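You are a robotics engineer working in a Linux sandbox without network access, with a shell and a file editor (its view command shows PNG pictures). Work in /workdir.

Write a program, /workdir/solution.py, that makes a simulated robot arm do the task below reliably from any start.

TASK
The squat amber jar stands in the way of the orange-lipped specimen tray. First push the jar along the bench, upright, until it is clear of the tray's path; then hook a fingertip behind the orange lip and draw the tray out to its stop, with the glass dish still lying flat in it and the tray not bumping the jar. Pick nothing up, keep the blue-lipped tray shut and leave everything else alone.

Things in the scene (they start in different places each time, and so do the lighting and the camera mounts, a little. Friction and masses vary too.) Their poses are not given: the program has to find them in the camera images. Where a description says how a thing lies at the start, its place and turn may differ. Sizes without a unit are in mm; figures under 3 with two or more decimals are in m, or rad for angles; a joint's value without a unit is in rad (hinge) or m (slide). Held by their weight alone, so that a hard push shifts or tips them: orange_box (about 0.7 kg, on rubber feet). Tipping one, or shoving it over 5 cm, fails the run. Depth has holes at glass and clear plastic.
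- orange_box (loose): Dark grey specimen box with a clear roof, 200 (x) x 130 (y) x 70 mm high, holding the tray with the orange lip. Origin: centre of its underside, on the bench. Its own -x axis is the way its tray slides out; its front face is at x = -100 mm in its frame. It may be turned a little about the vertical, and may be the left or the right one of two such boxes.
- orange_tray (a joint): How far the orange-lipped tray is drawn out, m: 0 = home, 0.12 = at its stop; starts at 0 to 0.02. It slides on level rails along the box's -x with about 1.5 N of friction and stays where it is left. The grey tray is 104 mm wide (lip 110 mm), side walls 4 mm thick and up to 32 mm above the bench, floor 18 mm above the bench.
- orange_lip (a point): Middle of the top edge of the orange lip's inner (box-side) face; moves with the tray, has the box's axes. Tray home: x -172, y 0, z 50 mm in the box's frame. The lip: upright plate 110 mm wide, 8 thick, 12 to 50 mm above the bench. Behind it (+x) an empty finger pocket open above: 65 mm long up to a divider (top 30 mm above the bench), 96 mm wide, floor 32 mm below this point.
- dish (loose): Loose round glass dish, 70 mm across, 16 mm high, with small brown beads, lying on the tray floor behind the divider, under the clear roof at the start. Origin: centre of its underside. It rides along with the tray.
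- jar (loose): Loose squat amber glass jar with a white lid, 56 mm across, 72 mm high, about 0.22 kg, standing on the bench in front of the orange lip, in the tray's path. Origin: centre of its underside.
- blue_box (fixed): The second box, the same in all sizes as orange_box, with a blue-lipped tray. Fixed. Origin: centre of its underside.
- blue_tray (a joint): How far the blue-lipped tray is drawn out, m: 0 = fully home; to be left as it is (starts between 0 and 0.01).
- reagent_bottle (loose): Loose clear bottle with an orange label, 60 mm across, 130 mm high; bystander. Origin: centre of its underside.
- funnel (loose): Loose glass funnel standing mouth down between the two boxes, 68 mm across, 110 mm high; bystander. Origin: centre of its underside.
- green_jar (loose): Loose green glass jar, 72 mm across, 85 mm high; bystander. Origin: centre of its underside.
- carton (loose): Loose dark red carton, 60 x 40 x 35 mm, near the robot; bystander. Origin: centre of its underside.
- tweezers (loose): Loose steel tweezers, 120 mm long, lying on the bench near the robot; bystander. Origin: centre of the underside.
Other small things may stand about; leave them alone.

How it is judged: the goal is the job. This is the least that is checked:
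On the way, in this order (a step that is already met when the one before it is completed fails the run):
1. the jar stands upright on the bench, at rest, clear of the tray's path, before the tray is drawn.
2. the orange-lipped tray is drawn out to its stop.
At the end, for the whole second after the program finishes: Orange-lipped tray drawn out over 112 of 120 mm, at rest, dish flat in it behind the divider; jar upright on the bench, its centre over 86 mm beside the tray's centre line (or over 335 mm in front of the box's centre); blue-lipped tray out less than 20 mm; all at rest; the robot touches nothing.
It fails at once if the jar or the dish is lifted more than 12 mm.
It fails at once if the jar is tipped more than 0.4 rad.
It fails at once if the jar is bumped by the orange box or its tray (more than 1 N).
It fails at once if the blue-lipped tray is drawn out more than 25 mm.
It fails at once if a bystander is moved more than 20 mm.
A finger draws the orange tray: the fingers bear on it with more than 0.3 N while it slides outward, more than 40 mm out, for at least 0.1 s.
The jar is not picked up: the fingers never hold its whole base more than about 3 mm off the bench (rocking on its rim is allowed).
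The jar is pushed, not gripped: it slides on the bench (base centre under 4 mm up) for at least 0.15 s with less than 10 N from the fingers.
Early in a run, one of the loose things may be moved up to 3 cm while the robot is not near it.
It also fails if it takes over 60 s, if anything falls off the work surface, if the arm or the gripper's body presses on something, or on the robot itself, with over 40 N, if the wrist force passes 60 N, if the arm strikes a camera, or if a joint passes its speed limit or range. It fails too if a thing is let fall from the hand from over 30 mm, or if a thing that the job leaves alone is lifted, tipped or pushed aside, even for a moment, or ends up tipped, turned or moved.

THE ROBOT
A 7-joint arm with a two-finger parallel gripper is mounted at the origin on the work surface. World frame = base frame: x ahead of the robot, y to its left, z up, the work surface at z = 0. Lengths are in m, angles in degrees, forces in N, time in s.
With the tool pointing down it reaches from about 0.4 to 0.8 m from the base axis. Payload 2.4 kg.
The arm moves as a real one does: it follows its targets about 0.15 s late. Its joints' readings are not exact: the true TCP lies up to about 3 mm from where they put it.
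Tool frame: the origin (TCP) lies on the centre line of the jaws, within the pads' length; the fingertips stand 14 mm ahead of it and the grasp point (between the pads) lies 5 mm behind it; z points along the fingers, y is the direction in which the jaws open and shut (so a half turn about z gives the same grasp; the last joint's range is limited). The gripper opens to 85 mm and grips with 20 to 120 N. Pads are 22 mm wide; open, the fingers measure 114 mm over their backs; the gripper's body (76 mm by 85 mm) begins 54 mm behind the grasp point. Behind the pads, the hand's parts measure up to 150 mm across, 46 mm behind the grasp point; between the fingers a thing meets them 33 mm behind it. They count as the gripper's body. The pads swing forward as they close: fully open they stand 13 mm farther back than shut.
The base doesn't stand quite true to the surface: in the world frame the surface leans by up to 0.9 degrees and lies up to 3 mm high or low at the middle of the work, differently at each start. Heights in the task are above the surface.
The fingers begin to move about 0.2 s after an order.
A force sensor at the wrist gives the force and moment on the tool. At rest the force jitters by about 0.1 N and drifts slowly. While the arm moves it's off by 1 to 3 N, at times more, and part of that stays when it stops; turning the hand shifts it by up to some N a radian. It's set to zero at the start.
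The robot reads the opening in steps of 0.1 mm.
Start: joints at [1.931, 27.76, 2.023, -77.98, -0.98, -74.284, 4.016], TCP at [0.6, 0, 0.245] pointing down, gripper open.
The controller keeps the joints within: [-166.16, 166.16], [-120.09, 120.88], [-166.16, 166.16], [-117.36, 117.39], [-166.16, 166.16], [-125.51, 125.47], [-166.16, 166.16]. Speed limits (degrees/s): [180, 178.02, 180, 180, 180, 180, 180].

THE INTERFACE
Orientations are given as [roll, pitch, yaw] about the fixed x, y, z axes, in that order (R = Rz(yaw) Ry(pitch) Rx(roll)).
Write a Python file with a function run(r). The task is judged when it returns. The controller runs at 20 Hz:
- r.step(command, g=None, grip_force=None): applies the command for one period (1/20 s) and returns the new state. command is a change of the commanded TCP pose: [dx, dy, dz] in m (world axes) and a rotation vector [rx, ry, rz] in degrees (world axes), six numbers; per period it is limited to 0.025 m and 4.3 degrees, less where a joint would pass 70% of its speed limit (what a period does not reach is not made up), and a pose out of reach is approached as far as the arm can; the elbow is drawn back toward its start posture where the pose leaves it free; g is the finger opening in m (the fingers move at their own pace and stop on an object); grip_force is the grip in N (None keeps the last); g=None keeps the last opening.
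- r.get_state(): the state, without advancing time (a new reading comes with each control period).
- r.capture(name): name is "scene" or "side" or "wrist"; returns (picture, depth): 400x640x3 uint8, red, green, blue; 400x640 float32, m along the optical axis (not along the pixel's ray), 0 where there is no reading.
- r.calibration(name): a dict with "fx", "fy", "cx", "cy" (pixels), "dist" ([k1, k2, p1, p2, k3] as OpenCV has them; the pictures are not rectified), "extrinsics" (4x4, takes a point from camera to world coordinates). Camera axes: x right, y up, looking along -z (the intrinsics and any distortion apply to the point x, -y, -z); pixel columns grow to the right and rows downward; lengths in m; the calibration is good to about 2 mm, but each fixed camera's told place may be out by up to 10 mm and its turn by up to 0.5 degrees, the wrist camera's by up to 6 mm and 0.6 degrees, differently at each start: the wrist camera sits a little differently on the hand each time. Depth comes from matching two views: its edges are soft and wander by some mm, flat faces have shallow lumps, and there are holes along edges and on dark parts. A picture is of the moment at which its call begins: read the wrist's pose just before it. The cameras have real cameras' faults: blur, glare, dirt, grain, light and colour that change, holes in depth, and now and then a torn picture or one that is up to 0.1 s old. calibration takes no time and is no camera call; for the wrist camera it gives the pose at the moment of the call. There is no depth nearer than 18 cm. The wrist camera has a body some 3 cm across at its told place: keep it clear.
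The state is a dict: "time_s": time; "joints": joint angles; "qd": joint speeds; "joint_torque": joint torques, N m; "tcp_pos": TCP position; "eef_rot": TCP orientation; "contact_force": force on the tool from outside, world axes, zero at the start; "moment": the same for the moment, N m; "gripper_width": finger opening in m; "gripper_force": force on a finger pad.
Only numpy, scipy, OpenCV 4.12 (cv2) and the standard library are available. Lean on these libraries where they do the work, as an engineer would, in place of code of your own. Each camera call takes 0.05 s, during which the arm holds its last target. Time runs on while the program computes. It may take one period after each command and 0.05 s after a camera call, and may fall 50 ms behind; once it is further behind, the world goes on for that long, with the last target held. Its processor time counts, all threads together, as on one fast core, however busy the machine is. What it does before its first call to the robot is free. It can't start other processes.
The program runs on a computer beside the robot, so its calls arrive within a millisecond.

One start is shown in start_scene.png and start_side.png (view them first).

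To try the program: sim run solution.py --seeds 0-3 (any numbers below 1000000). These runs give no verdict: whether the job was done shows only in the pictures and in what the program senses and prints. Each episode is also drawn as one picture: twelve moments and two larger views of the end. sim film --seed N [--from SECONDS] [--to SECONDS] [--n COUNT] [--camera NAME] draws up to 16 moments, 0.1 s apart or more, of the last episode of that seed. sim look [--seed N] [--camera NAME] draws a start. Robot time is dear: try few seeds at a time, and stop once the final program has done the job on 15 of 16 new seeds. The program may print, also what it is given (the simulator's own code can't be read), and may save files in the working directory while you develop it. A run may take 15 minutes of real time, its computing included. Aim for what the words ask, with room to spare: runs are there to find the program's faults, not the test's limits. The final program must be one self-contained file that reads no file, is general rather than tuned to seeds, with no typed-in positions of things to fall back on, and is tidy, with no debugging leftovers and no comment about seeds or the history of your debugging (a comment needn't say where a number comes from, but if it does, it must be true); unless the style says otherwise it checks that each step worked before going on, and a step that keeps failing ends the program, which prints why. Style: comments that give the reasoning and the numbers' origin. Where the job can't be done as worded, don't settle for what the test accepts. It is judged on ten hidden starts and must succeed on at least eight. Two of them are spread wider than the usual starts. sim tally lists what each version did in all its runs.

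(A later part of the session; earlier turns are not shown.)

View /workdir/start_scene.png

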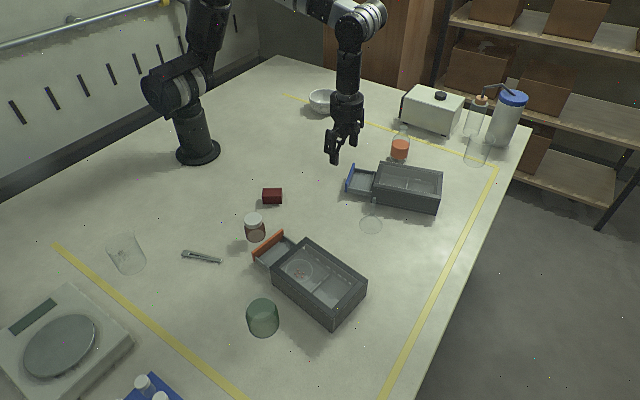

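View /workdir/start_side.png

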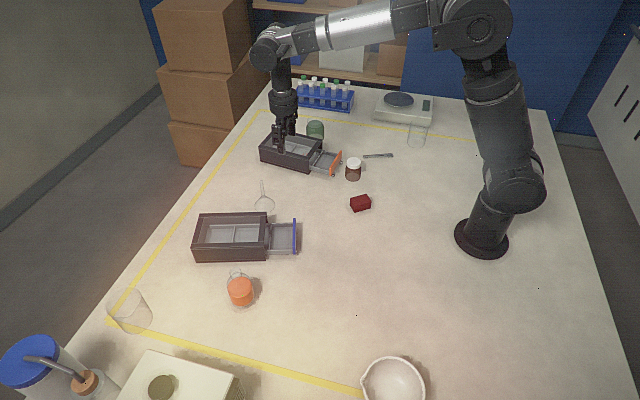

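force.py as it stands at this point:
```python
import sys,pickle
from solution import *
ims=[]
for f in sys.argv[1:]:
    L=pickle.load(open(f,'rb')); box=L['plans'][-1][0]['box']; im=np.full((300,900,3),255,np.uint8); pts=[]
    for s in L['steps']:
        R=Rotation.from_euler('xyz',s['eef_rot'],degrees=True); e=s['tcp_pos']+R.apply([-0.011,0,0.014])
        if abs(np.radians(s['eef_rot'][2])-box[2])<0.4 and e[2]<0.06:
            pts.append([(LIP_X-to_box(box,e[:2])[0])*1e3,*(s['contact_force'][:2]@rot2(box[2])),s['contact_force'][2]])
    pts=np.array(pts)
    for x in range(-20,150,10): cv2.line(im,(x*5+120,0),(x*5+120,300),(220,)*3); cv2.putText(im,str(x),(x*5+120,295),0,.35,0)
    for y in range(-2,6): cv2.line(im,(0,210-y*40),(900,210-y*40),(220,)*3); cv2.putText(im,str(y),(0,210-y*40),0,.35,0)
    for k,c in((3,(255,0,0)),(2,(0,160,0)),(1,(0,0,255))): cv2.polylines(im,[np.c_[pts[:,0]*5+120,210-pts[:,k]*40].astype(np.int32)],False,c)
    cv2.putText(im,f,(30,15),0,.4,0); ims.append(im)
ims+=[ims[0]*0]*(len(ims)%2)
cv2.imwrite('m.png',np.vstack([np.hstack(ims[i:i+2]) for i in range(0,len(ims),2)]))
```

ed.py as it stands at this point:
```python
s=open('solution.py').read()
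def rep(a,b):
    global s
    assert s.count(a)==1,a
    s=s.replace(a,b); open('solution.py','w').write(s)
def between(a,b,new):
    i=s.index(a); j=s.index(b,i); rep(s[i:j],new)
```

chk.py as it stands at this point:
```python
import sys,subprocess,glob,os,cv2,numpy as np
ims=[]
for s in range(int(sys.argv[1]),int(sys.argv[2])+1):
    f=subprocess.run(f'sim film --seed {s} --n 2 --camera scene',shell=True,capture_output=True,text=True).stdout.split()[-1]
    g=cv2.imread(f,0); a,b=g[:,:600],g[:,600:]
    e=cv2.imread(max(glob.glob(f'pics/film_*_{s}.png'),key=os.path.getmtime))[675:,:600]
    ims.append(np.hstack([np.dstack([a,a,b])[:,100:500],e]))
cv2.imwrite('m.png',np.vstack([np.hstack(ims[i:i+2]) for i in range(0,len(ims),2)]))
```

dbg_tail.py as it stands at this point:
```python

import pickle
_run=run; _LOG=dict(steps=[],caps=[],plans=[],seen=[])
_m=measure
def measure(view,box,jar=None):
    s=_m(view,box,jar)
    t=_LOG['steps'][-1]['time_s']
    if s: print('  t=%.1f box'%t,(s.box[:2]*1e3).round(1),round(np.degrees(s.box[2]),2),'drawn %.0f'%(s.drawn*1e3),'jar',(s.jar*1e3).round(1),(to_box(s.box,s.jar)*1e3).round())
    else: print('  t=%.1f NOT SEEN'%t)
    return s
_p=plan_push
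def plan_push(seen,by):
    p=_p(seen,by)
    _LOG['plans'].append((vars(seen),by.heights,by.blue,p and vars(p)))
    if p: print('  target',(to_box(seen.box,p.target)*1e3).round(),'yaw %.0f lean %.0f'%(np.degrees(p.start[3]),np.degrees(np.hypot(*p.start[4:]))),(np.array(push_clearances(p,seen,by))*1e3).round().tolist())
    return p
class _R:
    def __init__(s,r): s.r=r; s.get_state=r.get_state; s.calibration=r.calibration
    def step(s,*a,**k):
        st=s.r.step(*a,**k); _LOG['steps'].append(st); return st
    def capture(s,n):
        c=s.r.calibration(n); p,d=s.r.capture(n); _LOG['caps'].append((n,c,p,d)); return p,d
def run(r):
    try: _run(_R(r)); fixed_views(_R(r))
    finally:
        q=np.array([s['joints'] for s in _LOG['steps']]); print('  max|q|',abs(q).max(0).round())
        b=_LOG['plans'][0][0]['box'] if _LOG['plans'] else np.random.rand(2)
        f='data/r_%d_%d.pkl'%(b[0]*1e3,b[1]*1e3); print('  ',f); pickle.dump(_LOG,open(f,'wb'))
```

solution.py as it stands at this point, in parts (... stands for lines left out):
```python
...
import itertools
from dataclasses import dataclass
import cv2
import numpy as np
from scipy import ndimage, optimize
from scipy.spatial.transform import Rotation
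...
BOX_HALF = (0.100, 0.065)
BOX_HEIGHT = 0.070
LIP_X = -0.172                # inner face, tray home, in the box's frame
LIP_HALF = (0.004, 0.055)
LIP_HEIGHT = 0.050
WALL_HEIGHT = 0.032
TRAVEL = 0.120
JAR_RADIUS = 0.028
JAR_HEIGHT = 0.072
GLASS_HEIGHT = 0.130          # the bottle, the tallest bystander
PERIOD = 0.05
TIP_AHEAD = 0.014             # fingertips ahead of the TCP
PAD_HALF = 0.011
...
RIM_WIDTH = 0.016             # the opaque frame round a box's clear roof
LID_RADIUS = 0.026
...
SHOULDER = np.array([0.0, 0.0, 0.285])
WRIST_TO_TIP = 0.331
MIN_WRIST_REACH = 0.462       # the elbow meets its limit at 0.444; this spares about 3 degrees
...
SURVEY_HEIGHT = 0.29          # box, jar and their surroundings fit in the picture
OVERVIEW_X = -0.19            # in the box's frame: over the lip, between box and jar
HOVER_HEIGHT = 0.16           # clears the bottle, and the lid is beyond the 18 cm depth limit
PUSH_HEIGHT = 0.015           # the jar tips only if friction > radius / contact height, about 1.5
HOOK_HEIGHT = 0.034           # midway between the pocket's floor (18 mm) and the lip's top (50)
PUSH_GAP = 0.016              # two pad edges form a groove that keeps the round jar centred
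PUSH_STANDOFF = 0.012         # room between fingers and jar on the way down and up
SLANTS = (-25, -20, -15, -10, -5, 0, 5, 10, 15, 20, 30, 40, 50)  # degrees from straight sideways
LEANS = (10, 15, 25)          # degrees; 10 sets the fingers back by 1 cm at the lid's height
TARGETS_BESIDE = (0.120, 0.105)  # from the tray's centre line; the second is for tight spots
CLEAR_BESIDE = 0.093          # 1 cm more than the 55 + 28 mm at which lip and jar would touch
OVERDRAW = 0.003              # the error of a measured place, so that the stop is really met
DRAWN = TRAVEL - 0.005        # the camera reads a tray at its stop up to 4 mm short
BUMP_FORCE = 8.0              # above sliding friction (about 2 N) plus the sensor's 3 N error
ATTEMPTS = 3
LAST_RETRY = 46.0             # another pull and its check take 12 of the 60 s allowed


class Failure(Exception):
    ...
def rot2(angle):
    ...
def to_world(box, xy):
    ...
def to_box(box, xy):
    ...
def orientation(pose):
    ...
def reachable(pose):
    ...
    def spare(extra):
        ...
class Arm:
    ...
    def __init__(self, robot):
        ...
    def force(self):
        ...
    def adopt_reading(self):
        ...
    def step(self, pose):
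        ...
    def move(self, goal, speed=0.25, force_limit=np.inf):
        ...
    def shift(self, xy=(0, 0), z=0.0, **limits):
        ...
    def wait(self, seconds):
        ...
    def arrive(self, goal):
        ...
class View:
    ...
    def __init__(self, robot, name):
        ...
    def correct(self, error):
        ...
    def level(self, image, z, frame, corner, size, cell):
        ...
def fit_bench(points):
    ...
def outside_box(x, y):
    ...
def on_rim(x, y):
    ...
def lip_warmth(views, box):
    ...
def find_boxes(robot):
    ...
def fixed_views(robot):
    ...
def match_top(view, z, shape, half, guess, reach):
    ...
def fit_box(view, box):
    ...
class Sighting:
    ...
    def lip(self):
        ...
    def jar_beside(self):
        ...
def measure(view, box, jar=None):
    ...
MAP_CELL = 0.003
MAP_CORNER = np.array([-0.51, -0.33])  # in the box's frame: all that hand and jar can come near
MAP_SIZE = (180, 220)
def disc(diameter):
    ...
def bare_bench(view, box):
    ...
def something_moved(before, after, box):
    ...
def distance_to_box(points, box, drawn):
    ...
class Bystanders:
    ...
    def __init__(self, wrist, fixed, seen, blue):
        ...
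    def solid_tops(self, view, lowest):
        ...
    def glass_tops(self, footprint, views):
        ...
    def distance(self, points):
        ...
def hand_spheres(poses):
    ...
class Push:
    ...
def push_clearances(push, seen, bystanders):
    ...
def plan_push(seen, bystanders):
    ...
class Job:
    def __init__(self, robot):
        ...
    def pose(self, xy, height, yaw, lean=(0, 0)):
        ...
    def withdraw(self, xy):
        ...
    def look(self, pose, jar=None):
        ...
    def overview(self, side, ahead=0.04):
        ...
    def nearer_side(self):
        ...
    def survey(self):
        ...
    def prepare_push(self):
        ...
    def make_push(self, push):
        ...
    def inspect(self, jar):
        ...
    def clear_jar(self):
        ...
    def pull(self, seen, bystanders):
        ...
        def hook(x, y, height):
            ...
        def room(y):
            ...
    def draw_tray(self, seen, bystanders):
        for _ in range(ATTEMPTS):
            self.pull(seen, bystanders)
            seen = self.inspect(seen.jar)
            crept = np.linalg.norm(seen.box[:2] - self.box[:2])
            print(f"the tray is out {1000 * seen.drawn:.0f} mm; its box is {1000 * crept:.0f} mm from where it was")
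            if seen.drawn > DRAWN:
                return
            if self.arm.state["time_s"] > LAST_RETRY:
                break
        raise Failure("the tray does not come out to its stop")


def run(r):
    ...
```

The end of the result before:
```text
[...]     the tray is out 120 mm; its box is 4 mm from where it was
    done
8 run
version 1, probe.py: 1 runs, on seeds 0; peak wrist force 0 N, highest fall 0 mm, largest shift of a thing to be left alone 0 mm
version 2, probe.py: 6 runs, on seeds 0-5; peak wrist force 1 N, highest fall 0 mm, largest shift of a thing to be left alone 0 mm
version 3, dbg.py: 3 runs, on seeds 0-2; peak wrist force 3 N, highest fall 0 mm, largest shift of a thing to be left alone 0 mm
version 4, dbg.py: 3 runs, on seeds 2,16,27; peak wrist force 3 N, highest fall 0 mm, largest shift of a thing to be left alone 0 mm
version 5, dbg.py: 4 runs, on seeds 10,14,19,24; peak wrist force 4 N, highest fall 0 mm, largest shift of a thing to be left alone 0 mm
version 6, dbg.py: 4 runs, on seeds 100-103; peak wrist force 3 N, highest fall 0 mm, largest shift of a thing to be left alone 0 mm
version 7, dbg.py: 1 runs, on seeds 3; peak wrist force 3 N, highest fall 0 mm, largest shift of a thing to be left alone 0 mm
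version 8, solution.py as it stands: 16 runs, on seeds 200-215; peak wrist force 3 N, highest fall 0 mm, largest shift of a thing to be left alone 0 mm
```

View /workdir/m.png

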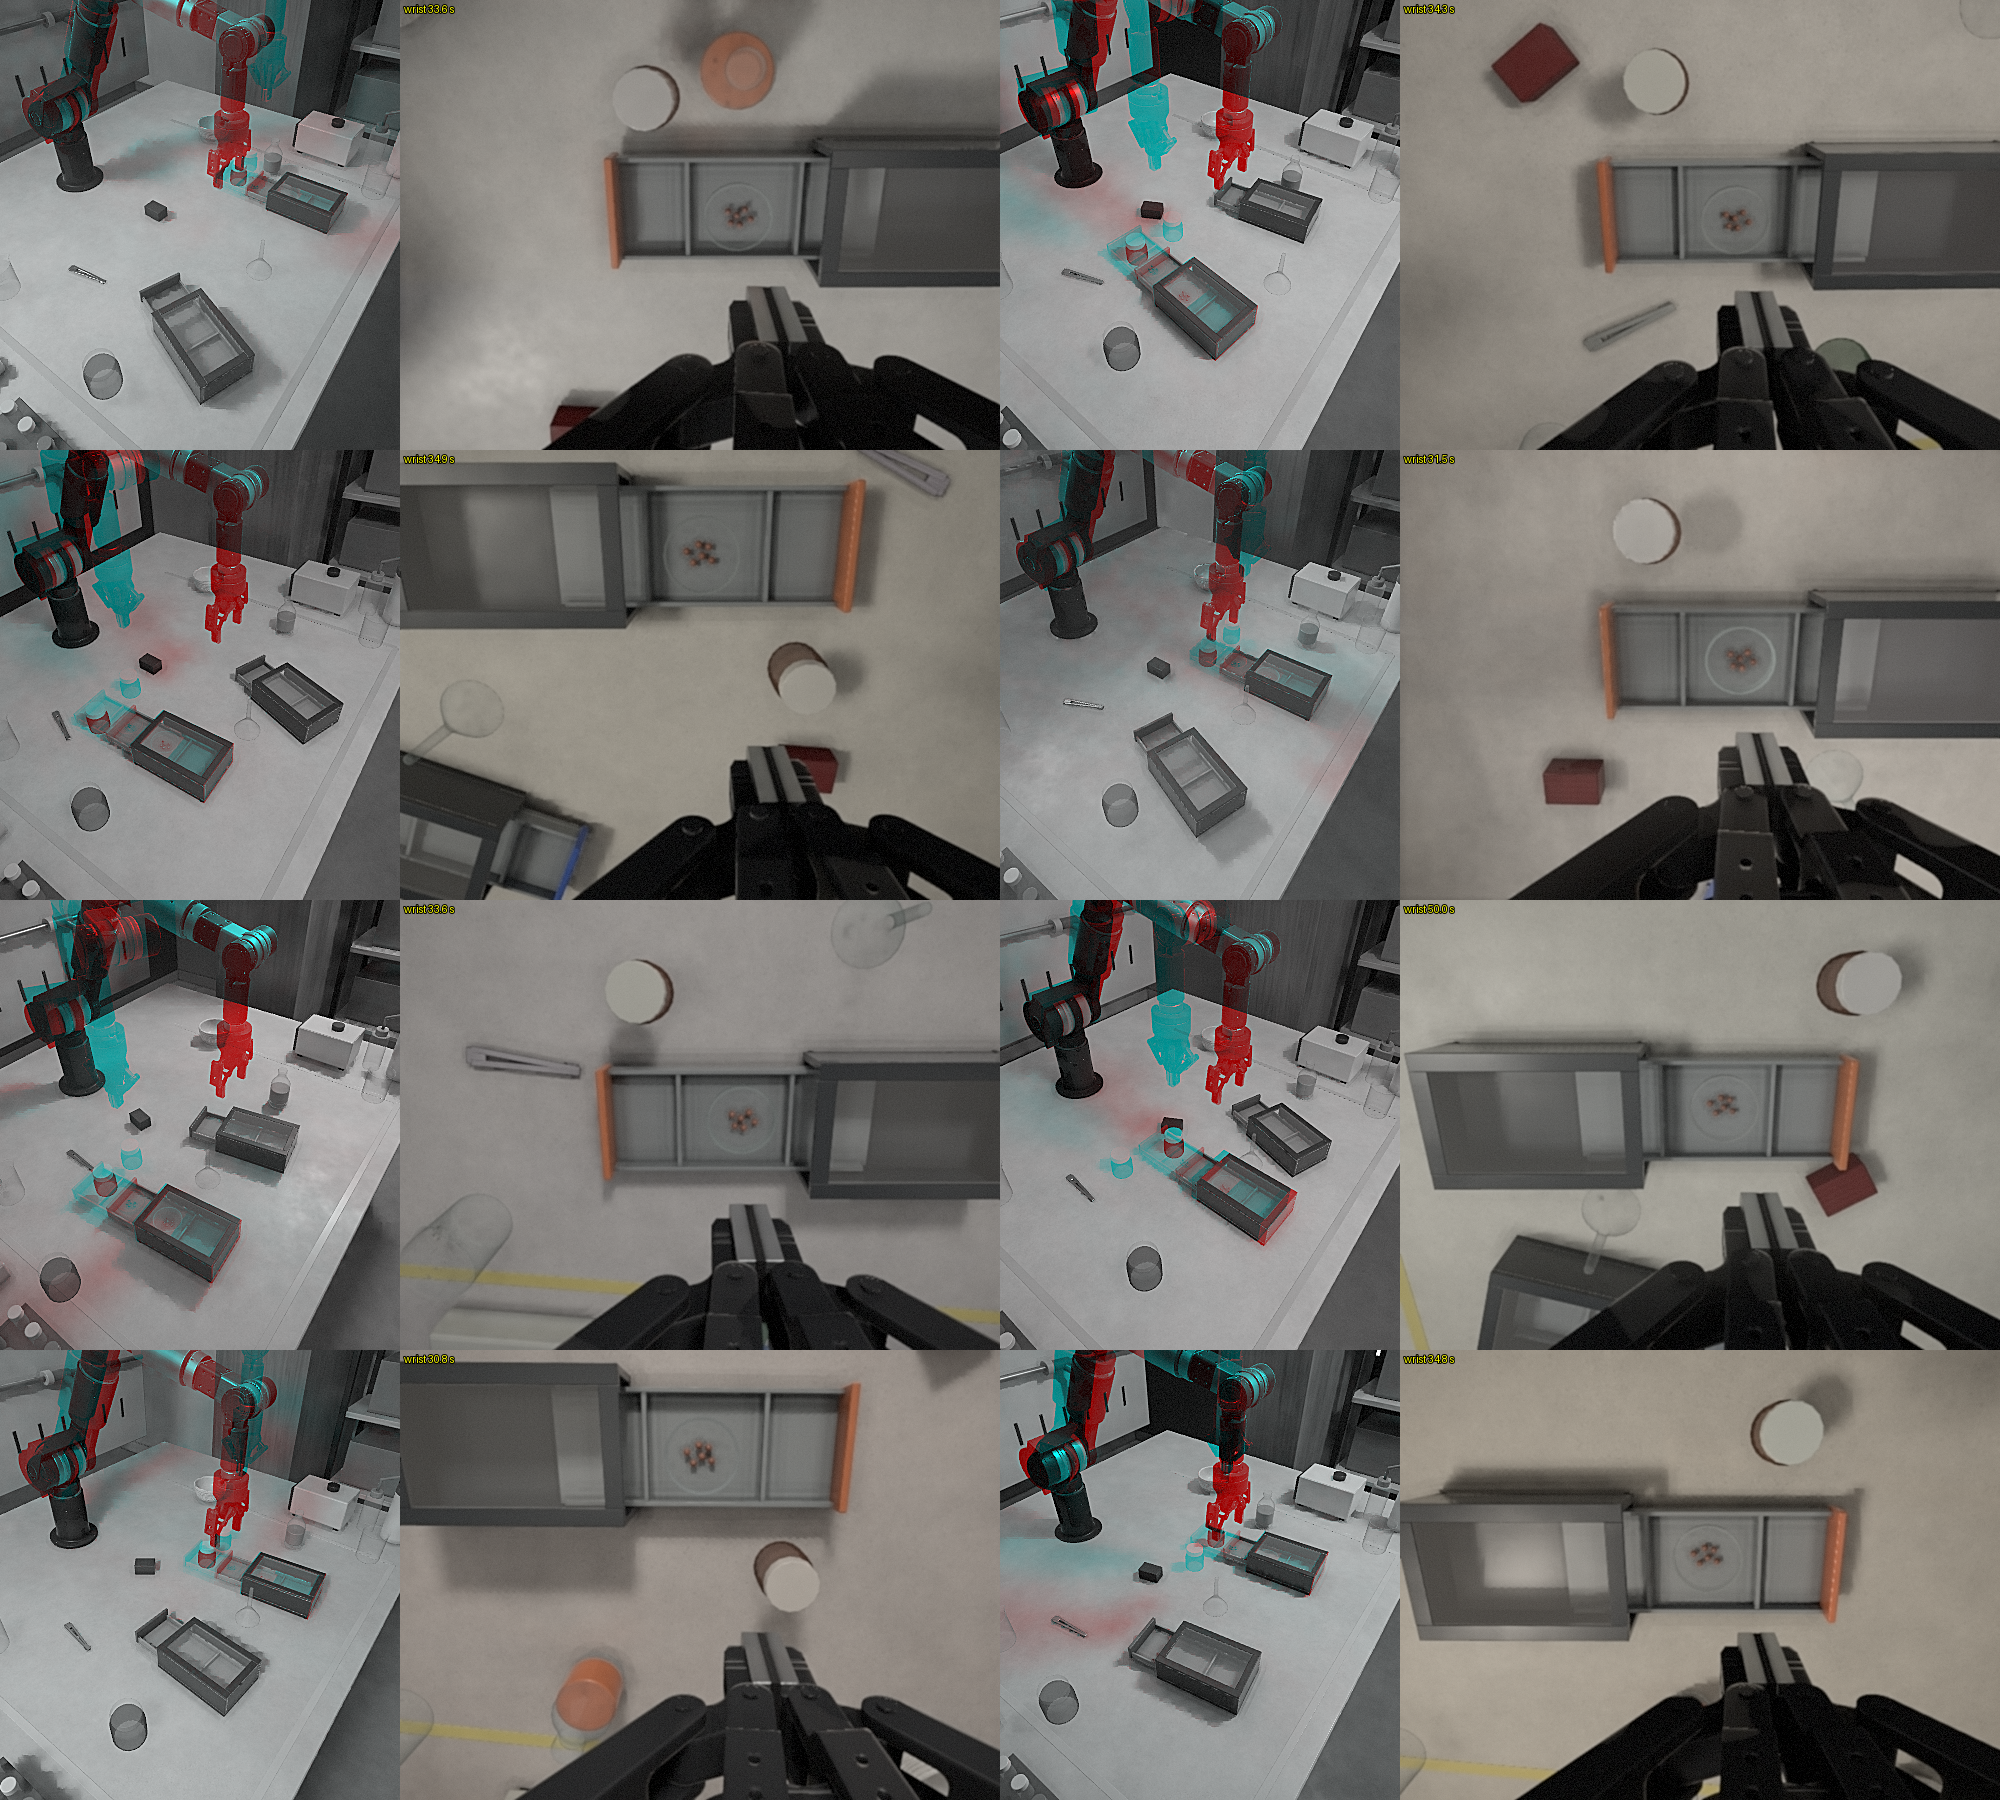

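```bash
cd /workdir; python3 - <<'E'
import cv2,glob,os,numpy as np
ims=[]
for s in (213,215):
    e=cv2.imread(max(glob.glob(f'pics/film_*_{s}.png'),key=os.path.getmtime))[675:,:600]
    c=cv2.resize(e[110:310,0:500],None,fx=3.6,fy=3.6,interpolation=cv2.INTER_CUBIC); c=cv2.convertScaleAbs(c,alpha=1.6)
    ims.append(c)
    row=e[200:220].mean((0,2)); g=np.gradient(row)
    print(s,[(i,round(g[i])) for i in range(2,520) if abs(g[i])>3 and abs(g[i])>=abs(g[i-1]) and abs(g[i])>abs(g[i+1])])
cv2.imwrite('m.png',np.vstack(ims))
E
sim film --seed 213 --from 22 --to 40 --n 16 --camera wrist; cp $(ls -t pics/* | head -1) m2.png
```

View /workdir/m.png

View /workdir/m2.png

```text
213 [(16, -15), (33, -9), (178, 16), (222, -18), (241, 16), (254, -6), (259, -9), (263, -8), (267, 6), (277, 4), (281, 5), (285, 3), (307, -4), (310, -3), (336, 3), (338, 4), (364, -7), (369, 13), (373, -25), (379, 14), (433, -5), (445, 7), (452, -5), (469, 6)]
215 [(17, -7), (78, 3), (80, 3), (84, 8), (161, -4), (166, 9), (206, -17), (225, 25), (241, -11), (249, -5), (254, 8), (260, 10), (291, -5), (320, 4), (323, 5), (342, -3), (352, -8), (357, 12), (361, -29), (366, 21), (422, -5), (434, 10), (437, -4), (441, -11), (456, 6), (461, 4)]
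picture: /workdir/pics/part_18_213.png
```

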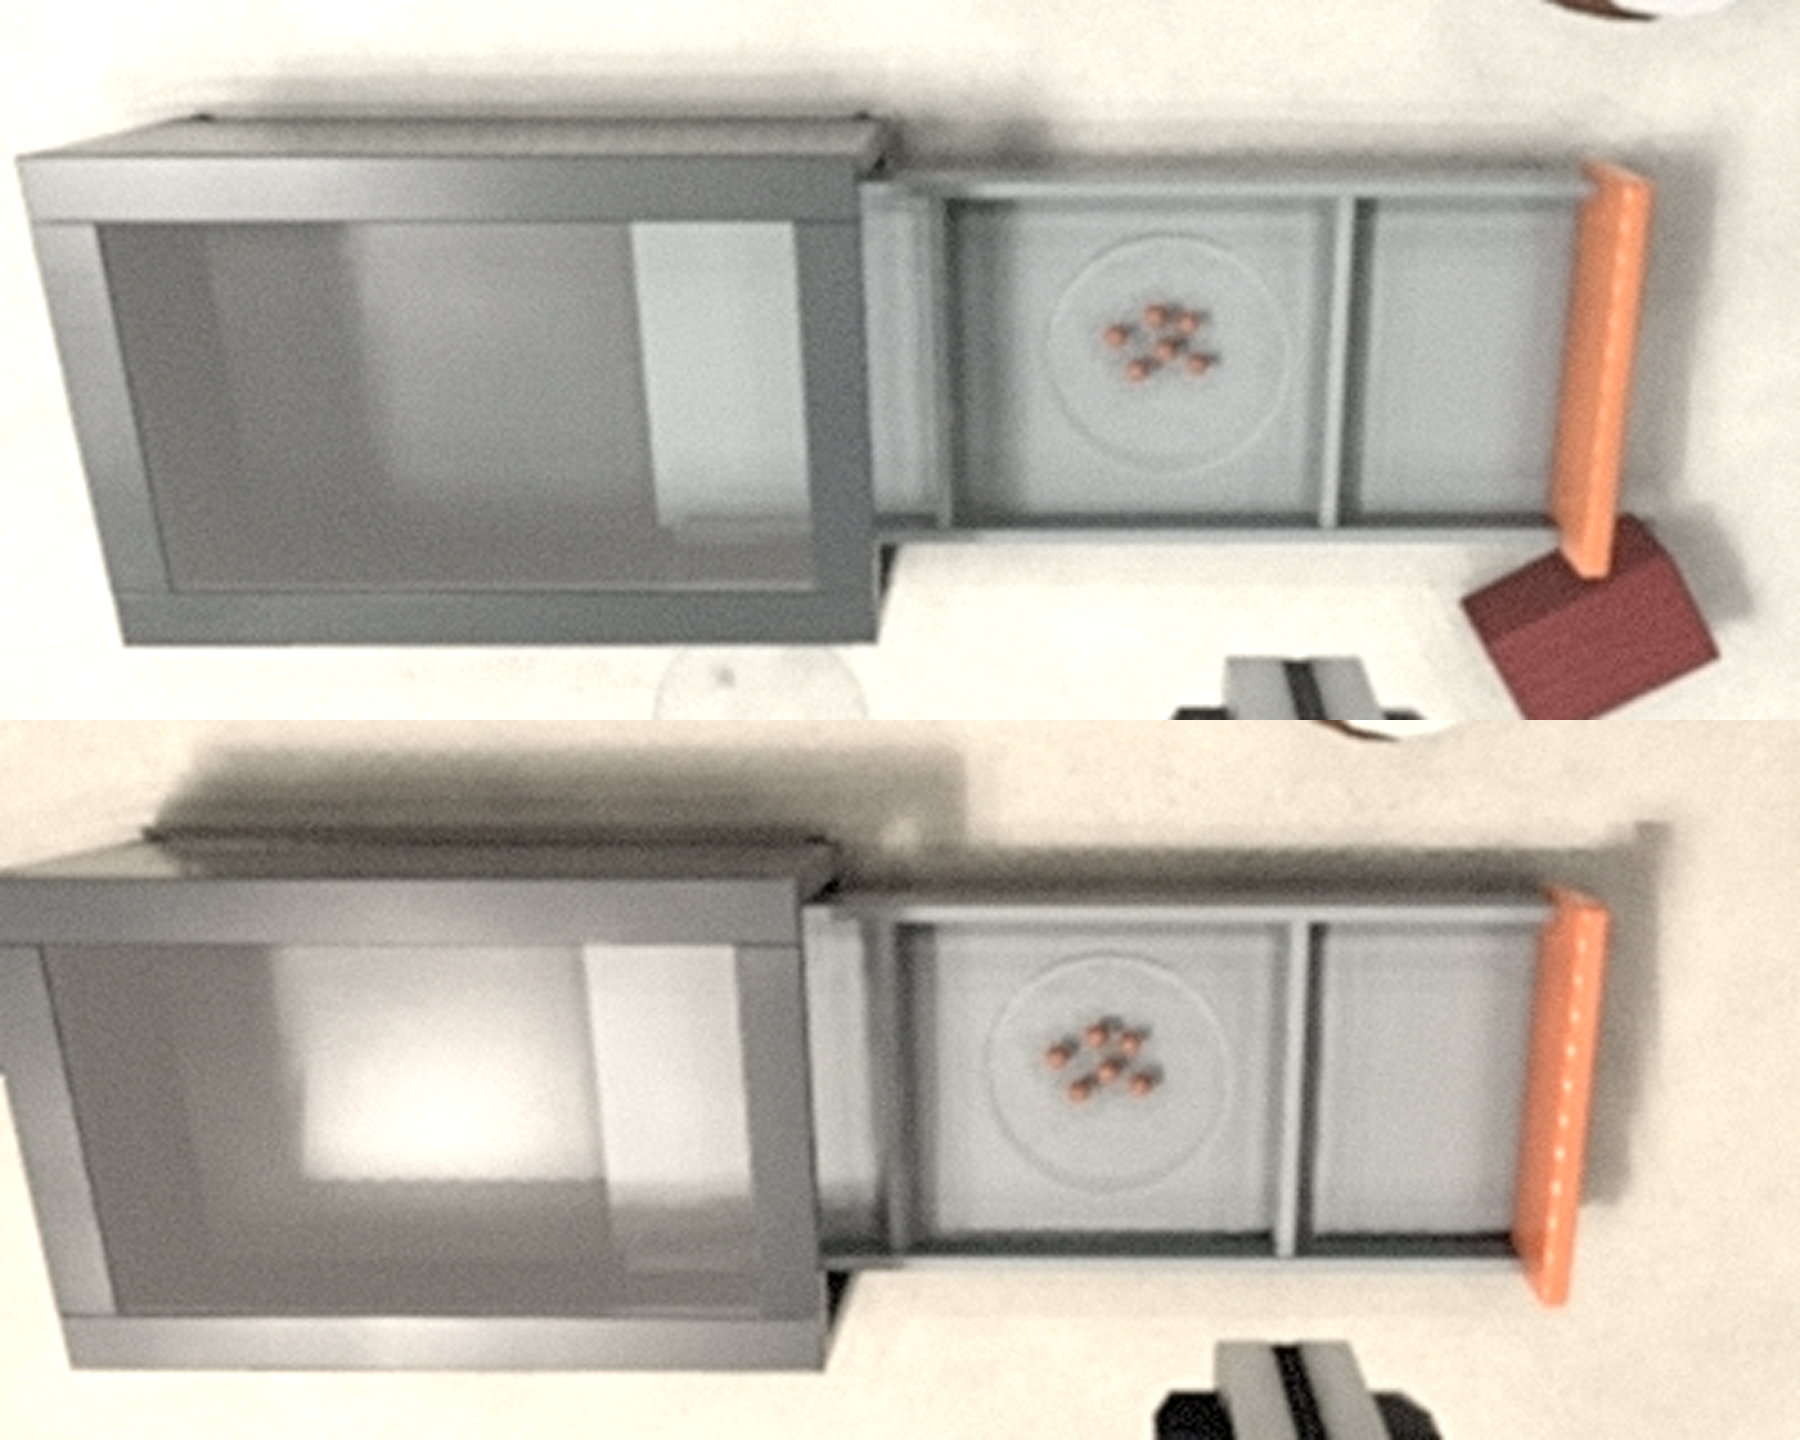

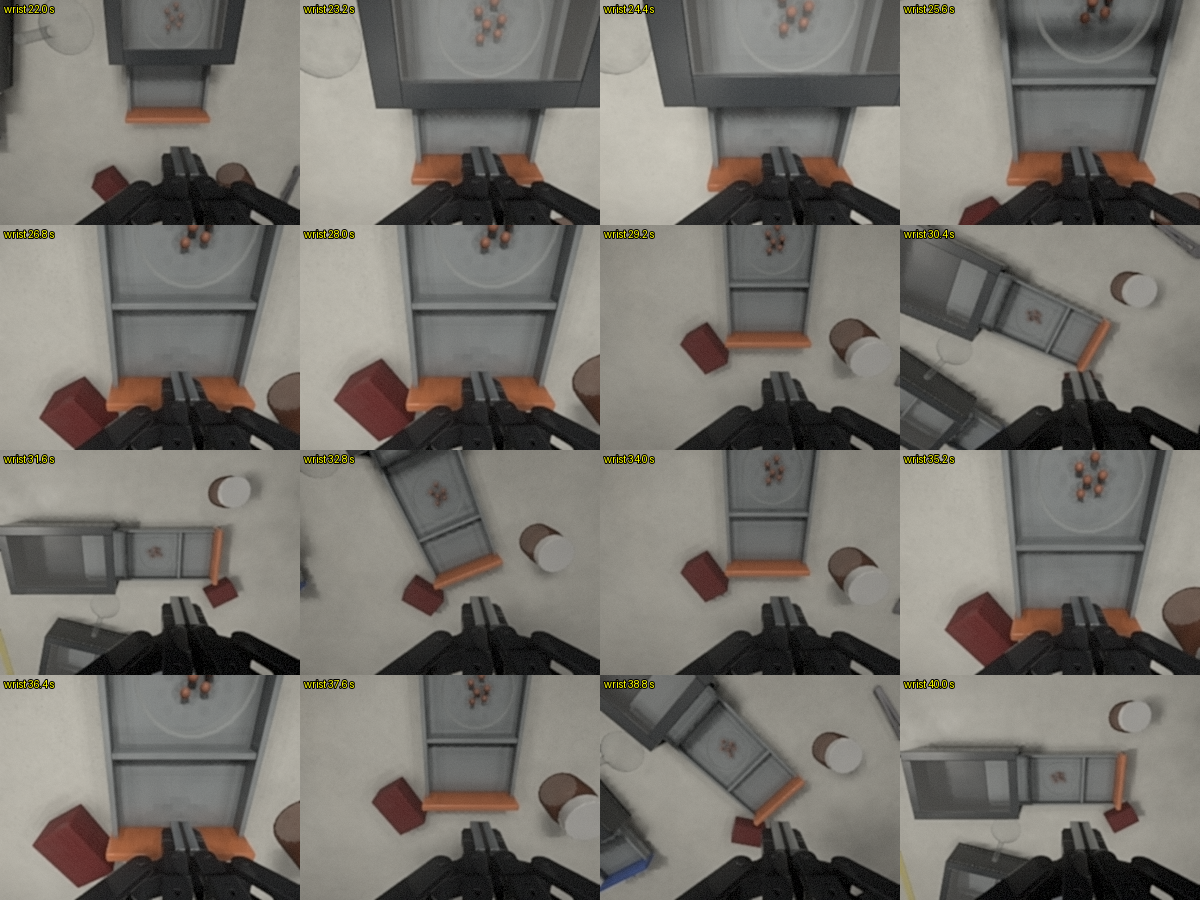

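```bash
cd /workdir; cp solution.py data/v8.py; sed -i 's/; fixed_views(_R(r))//; s/; _LOG\[.caps.\].append((n,c,p,d)); return p,d/; n=="wrist" and _LOG["caps"].append((n,c,p,d)); return p,d/' dbg_tail.py; cat solution.py dbg_tail.py > dbg.py; sim run dbg.py --seeds 213; python3 force.py data/r_*
cat > tr.py <<'E'
import sys,pickle
from solution import *
L=pickle.load(open(sys.argv[1],'rb')); box=L['plans'][-1][0]['box']
for s in L['steps'][::3]:
    R=Rotation.from_euler('xyz',s['eef_rot'],degrees=True); e=s['tcp_pos']+R.apply([-0.011,0,0.014])
    if abs(np.radians(s['eef_rot'][2])-box[2])<0.4 and e[2]<0.045 and s['time_s']<32:
        b=to_box(box,e[:2]); print('%.2f x %.1f y %.2f z %.2f'%(s['time_s'],(LIP_X-b[0])*1e3,b[1]*1e3,e[2]*1e3),s['eef_rot'][:2].round(1),np.r_[s['contact_force'][:2]@rot2(box[2]),s['contact_force'][2]].round(1))
E
python3 tr.py data/r_*
```

View /workdir/m.png

```text
seed 213: ran (32.85 s, 1.0 s of it while the program computed)
  peaks (forces smoothed over 0.04 s; joint_speed as a share of its limit): {'wrist_N': 3.13, 'joint_speed': 0.45}
  printed:
      t=2.4 box [719.  -75.8] -2.75 drawn 0 jar [464.5 -38.6] [-256.   25.]
      t=6.7 box [717.9 -78.8] -2.5 drawn -2 jar [466.1 -45.8] [-253.   22.]
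    planned a push of 153 mm with 22 mm of room
      target [-307. -120.] yaw -113 lean 15 [[27.0, 36.0], [22.0, 47.0]]
      t=8.6 box [716.5 -76.2] -2.87 drawn -1 jar [464.3 -42.1] [-254.   21.]
      t=19.3 box [717.5 -76.3] -2.37 drawn -2 jar [ 407.  -181.4] [-306. -118.]
    the jar stands 118 mm beside the tray's centre line
      t=31.3 box [715.3 -80.2] -2.37 drawn 116 jar [ 409.  -183.5] [-302. -116.]
    the tray is out 116 mm; its box is 4 mm from where it was
    done
      max|q| [ 22.  41.  16. 113.  11.  80. 130.]
       data/r_718_-77.pkl
seed 213 drawn, picture: /workdir/pics/film_39_213.png
1 run
23.43 x -16.3 y 0.31 z 44.70 [180.   8.] [-0.3 -0.   0.2]
23.58 x -16.3 y 0.30 z 41.47 [180.   8.] [-0.  -0.   0.2]
23.73 x -16.1 y 0.30 z 40.88 [180.   8.] [ 0.  -0.   0.3]
23.88 x -15.7 y 0.32 z 40.70 [180.   8.] [-0.1 -0.1  0.3]
24.03 x -15.7 y 0.29 z 40.68 [180.    7.9] [-0.  -0.1  0.5]
24.18 x -13.5 y 0.31 z 39.82 [-180.    8.] [-0.1 -0.1 -0.1]
24.33 x -10.7 y 0.28 z 40.20 [-180.    8.] [ 0.3 -0.1  0.1]
24.48 x -7.3 y 0.26 z 40.58 [180.   8.] [ 0.  -0.2  0.1]
24.63 x -2.9 y 0.24 z 40.65 [180.   8.] [ 0.4 -0.3  0.1]
24.78 x 1.6 y 0.22 z 40.71 [180.    7.8] [ 2.1 -0.2 -0.8]
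24.93 x 7.8 y 0.15 z 40.63 [180.    7.9] [ 1.8 -0.2 -0.2]
25.08 x 14.4 y 0.08 z 40.58 [180.    7.9] [ 1.5  0.1 -0.1]
25.23 x 21.5 y 0.02 z 40.54 [180.    7.9] [ 2.2 -0.4 -0.2]
25.38 x 28.9 y -0.05 z 40.48 [180.    7.9] [ 2.4 -0.9 -0.4]
25.53 x 36.7 y -0.12 z 40.42 [180.    7.9] [ 1.9 -1.6  0.2]
25.68 x 44.7 y -0.13 z 40.35 [180.    7.9] [ 1.7 -1.7  0.1]
25.83 x 52.8 y -0.05 z 40.29 [180.    7.9] [ 2.1 -0.8  0.4]
25.98 x 60.9 y -0.05 z 40.22 [180.    7.9] [ 2.2 -1.   0.5]
26.13 x 68.9 y -0.07 z 40.15 [180.    7.9] [ 2.3 -0.6  0.7]
26.28 x 76.7 y -0.08 z 40.08 [180.    7.9] [ 1.8 -1.   0.9]
26.43 x 84.2 y -0.09 z 40.01 [180.    7.9] [ 1.6 -0.9  1.2]
26.58 x 91.3 y -0.13 z 39.93 [180.    7.9] [ 1.6 -0.6  1.4]
26.73 x 97.9 y -0.16 z 39.85 [180.   8.] [ 1.5 -1.1  0.8]
26.88 x 103.9 y -0.19 z 39.79 [180.   8.] [ 1.9 -0.3  0.4]
27.03 x 109.2 y -0.22 z 39.74 [180.   8.] [ 1.6 -0.4  0.4]
27.18 x 113.8 y -0.24 z 39.70 [180.   8.] [ 1.8 -0.7  0.8]
27.33 x 117.5 y -0.27 z 39.67 [180.   8.] [ 1.7 -0.7  0. ]
27.48 x 119.7 y -0.01 z 39.73 [-180.     7.9] [3.4 0.  0. ]
27.63 x 122.1 y -0.15 z 39.66 [-180.     7.9] [ 3.1 -0.1 -0.1]
27.78 x 123.2 y -0.24 z 39.64 [180.    7.9] [ 3.2 -0.1 -0.2]
27.93 x 123.5 y -0.28 z 39.67 [180.    7.9] [ 3.1 -0.  -0.2]
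28.08 x 123.6 y -0.30 z 39.74 [180.    7.9] [ 3.2 -0.  -0.1]
28.23 x 123.2 y -0.31 z 39.86 [-180.     8.1] [-0.5  0.1  0.4]
28.38 x 115.4 y -0.45 z 39.84 [180.   8.] [0.4 0.2 0.4]
28.53 x 113.2 y -0.41 z 41.84 [180.    8.2] [ 0.2  0.2 -0.3]
```

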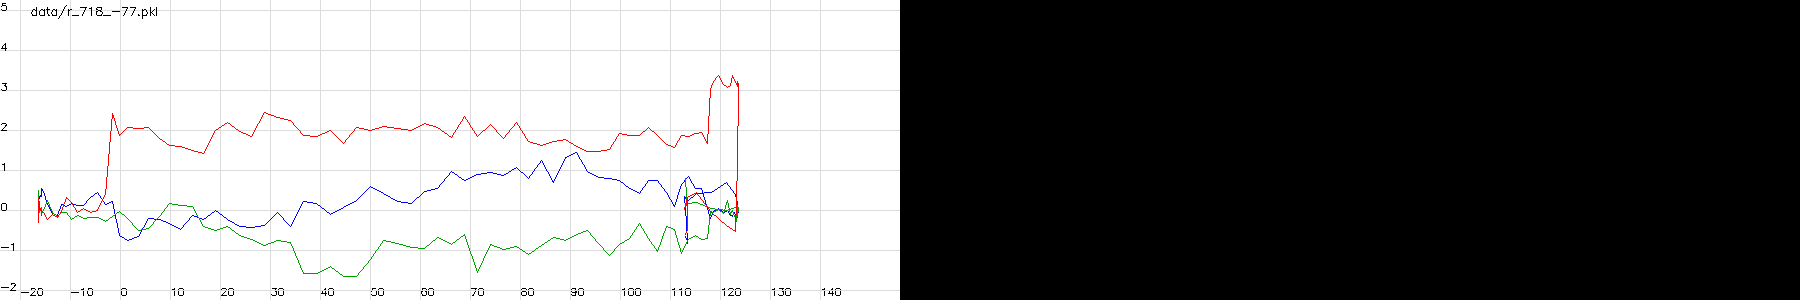

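```bash
cd /workdir; python3 - <<'E'
from ed import *
rep("# the camera reads a tray at its stop up to 4 mm short","# the camera reads a tray at its stop up to about 5 mm short")
rep('''            if seen.drawn > DRAWN:
                return
''','''            # A borderline reading counts if the box came along: the stop was met,
            # and another pull would only drag the box farther.
            if seen.drawn > DRAWN or (seen.drawn > DRAWN - 0.002 and crept > OVERDRAW):
                return
''')
E
diff data/v8.py solution.py; sim run solution.py --seeds 213 | grep -v drawn,; sim run solution.py --seeds 216-219 | grep -v drawn,; python3 chk.py 216 219; sim tally | tail -2
```

View /workdir/m.png

```text
59c59
< DRAWN = TRAVEL - 0.005        # the camera reads a tray at its stop up to 4 mm short
---
> DRAWN = TRAVEL - 0.005        # the camera reads a tray at its stop up to about 5 mm short
692c692,694
<             if seen.drawn > DRAWN:
---
>             # A borderline reading counts if the box came along: the stop was met,
>             # and another pull would only drag the box farther.
>             if seen.drawn > DRAWN or (seen.drawn > DRAWN - 0.002 and crept > OVERDRAW):
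seed 213: ran (32.93 s, 1.08 s of it while the program computed)
  peaks (forces smoothed over 0.04 s; joint_speed as a share of its limit): {'wrist_N': 3.14, 'joint_speed': 0.45}
  printed:
    planned a push of 153 mm with 22 mm of room
    the jar stands 117 mm beside the tray's centre line
    the tray is out 116 mm; its box is 5 mm from where it was
    done
1 run
seed 216: ran (34.98 s, 1.32 s of it while the program computed)
  peaks (forces smoothed over 0.04 s; joint_speed as a share of its limit): {'wrist_N': 2.73, 'joint_speed': 0.45}
  printed:
    planned a push of 117 mm with 24 mm of room
    the jar stands 117 mm beside the tray's centre line
    the tray is out 118 mm; its box is 4 mm from where it was
    done
seed 217: ran (34.23 s, 0.88 s of it while the program computed)
  peaks (forces smoothed over 0.04 s; joint_speed as a share of its limit): {'wrist_N': 3.11, 'joint_speed': 0.43}
  printed:
    planned a push of 98 mm with 29 mm of room
    the jar stands 120 mm beside the tray's centre line
    the tray is out 118 mm; its box is 4 mm from where it was
    done
seed 218: ran (31.46 s, 1.01 s of it while the program computed)
  peaks (forces smoothed over 0.04 s; joint_speed as a share of its limit): {'wrist_N': 2.75, 'joint_speed': 0.44}
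  printed:
    planned a push of 115 mm with 23 mm of room
    the jar stands 119 mm beside the tray's centre line
    the tray is out 119 mm; its box is 3 mm from where it was
    done
seed 219: ran (34.04 s, 0.89 s of it while the program computed)
  peaks (forces smoothed over 0.04 s; joint_speed as a share of its limit): {'wrist_N': 2.68, 'joint_speed': 0.46}
  printed:
    planned a push of 106 mm with 23 mm of room
    the jar stands 122 mm beside the tray's centre line
    the tray is out 119 mm; its box is 6 mm from where it was
    done
4 run
version 9, dbg.py: 1 runs, on seeds 213; peak wrist force 3 N, highest fall 0 mm, largest shift of a thing to be left alone 0 mm
version 10, solution.py as it stands: 5 runs, on seeds 213,216-219; peak wrist force 3 N, highest fall 0 mm, largest shift of a thing to be left alone 0 mm
```

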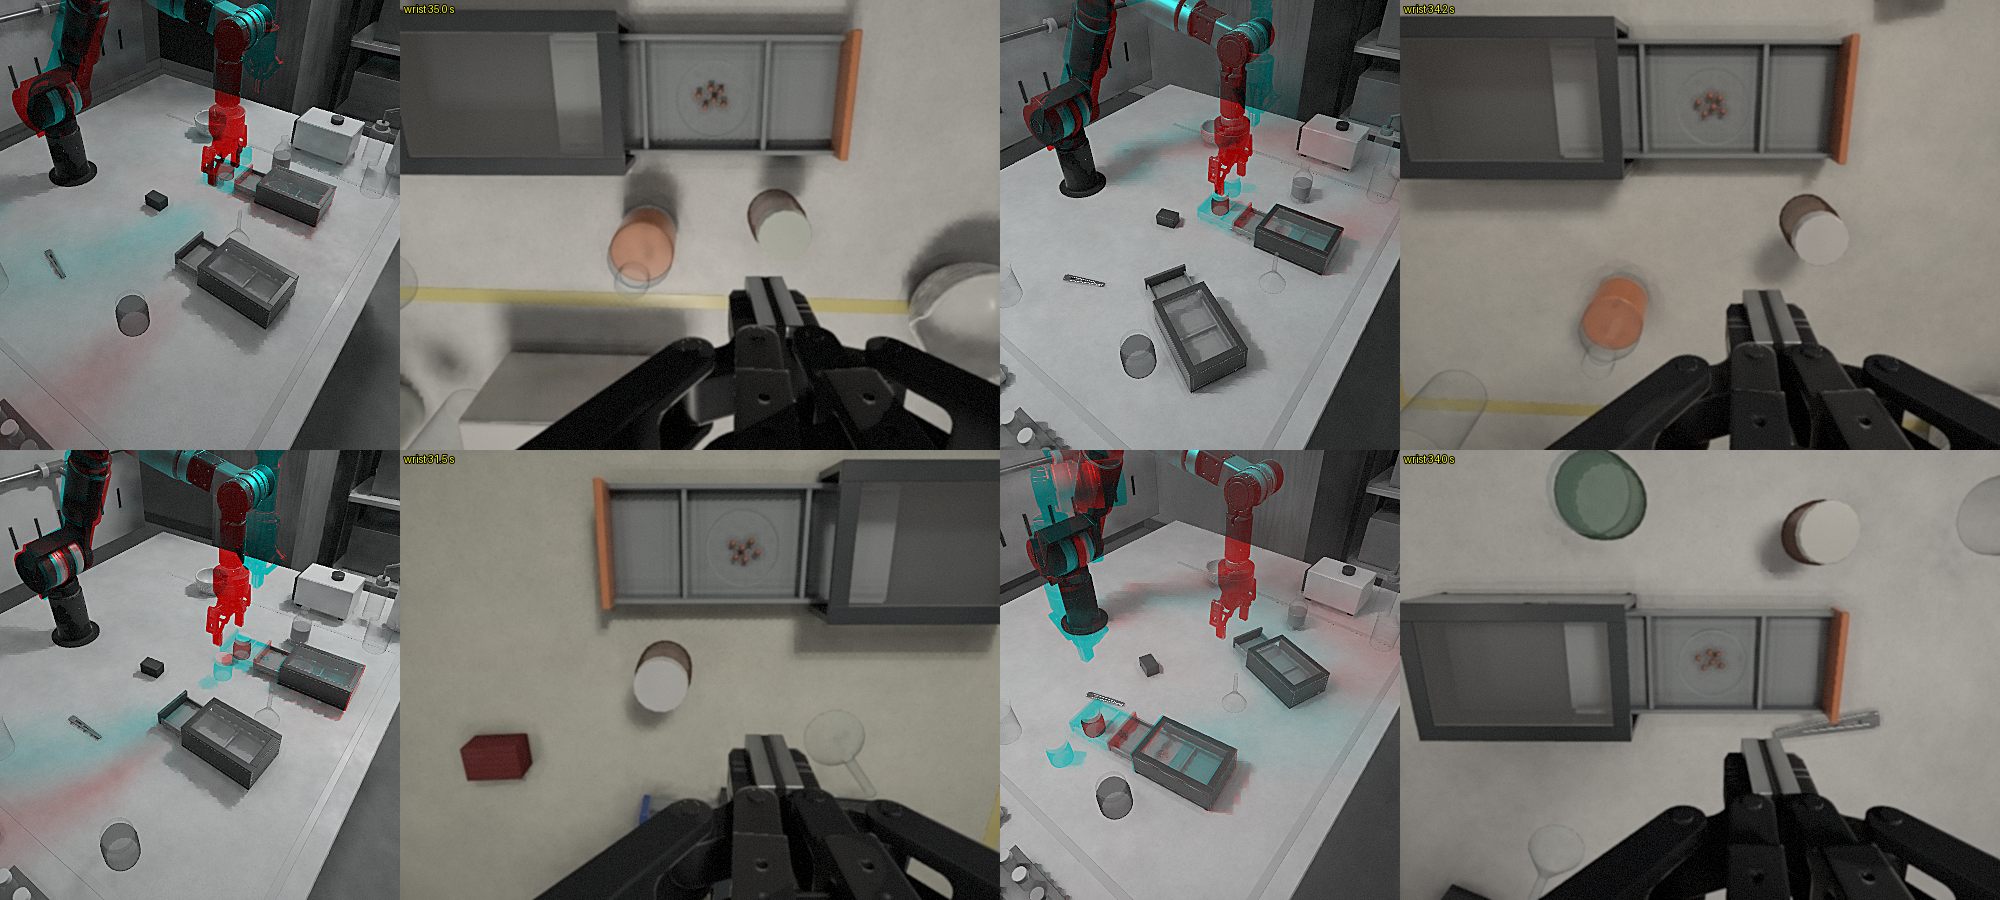

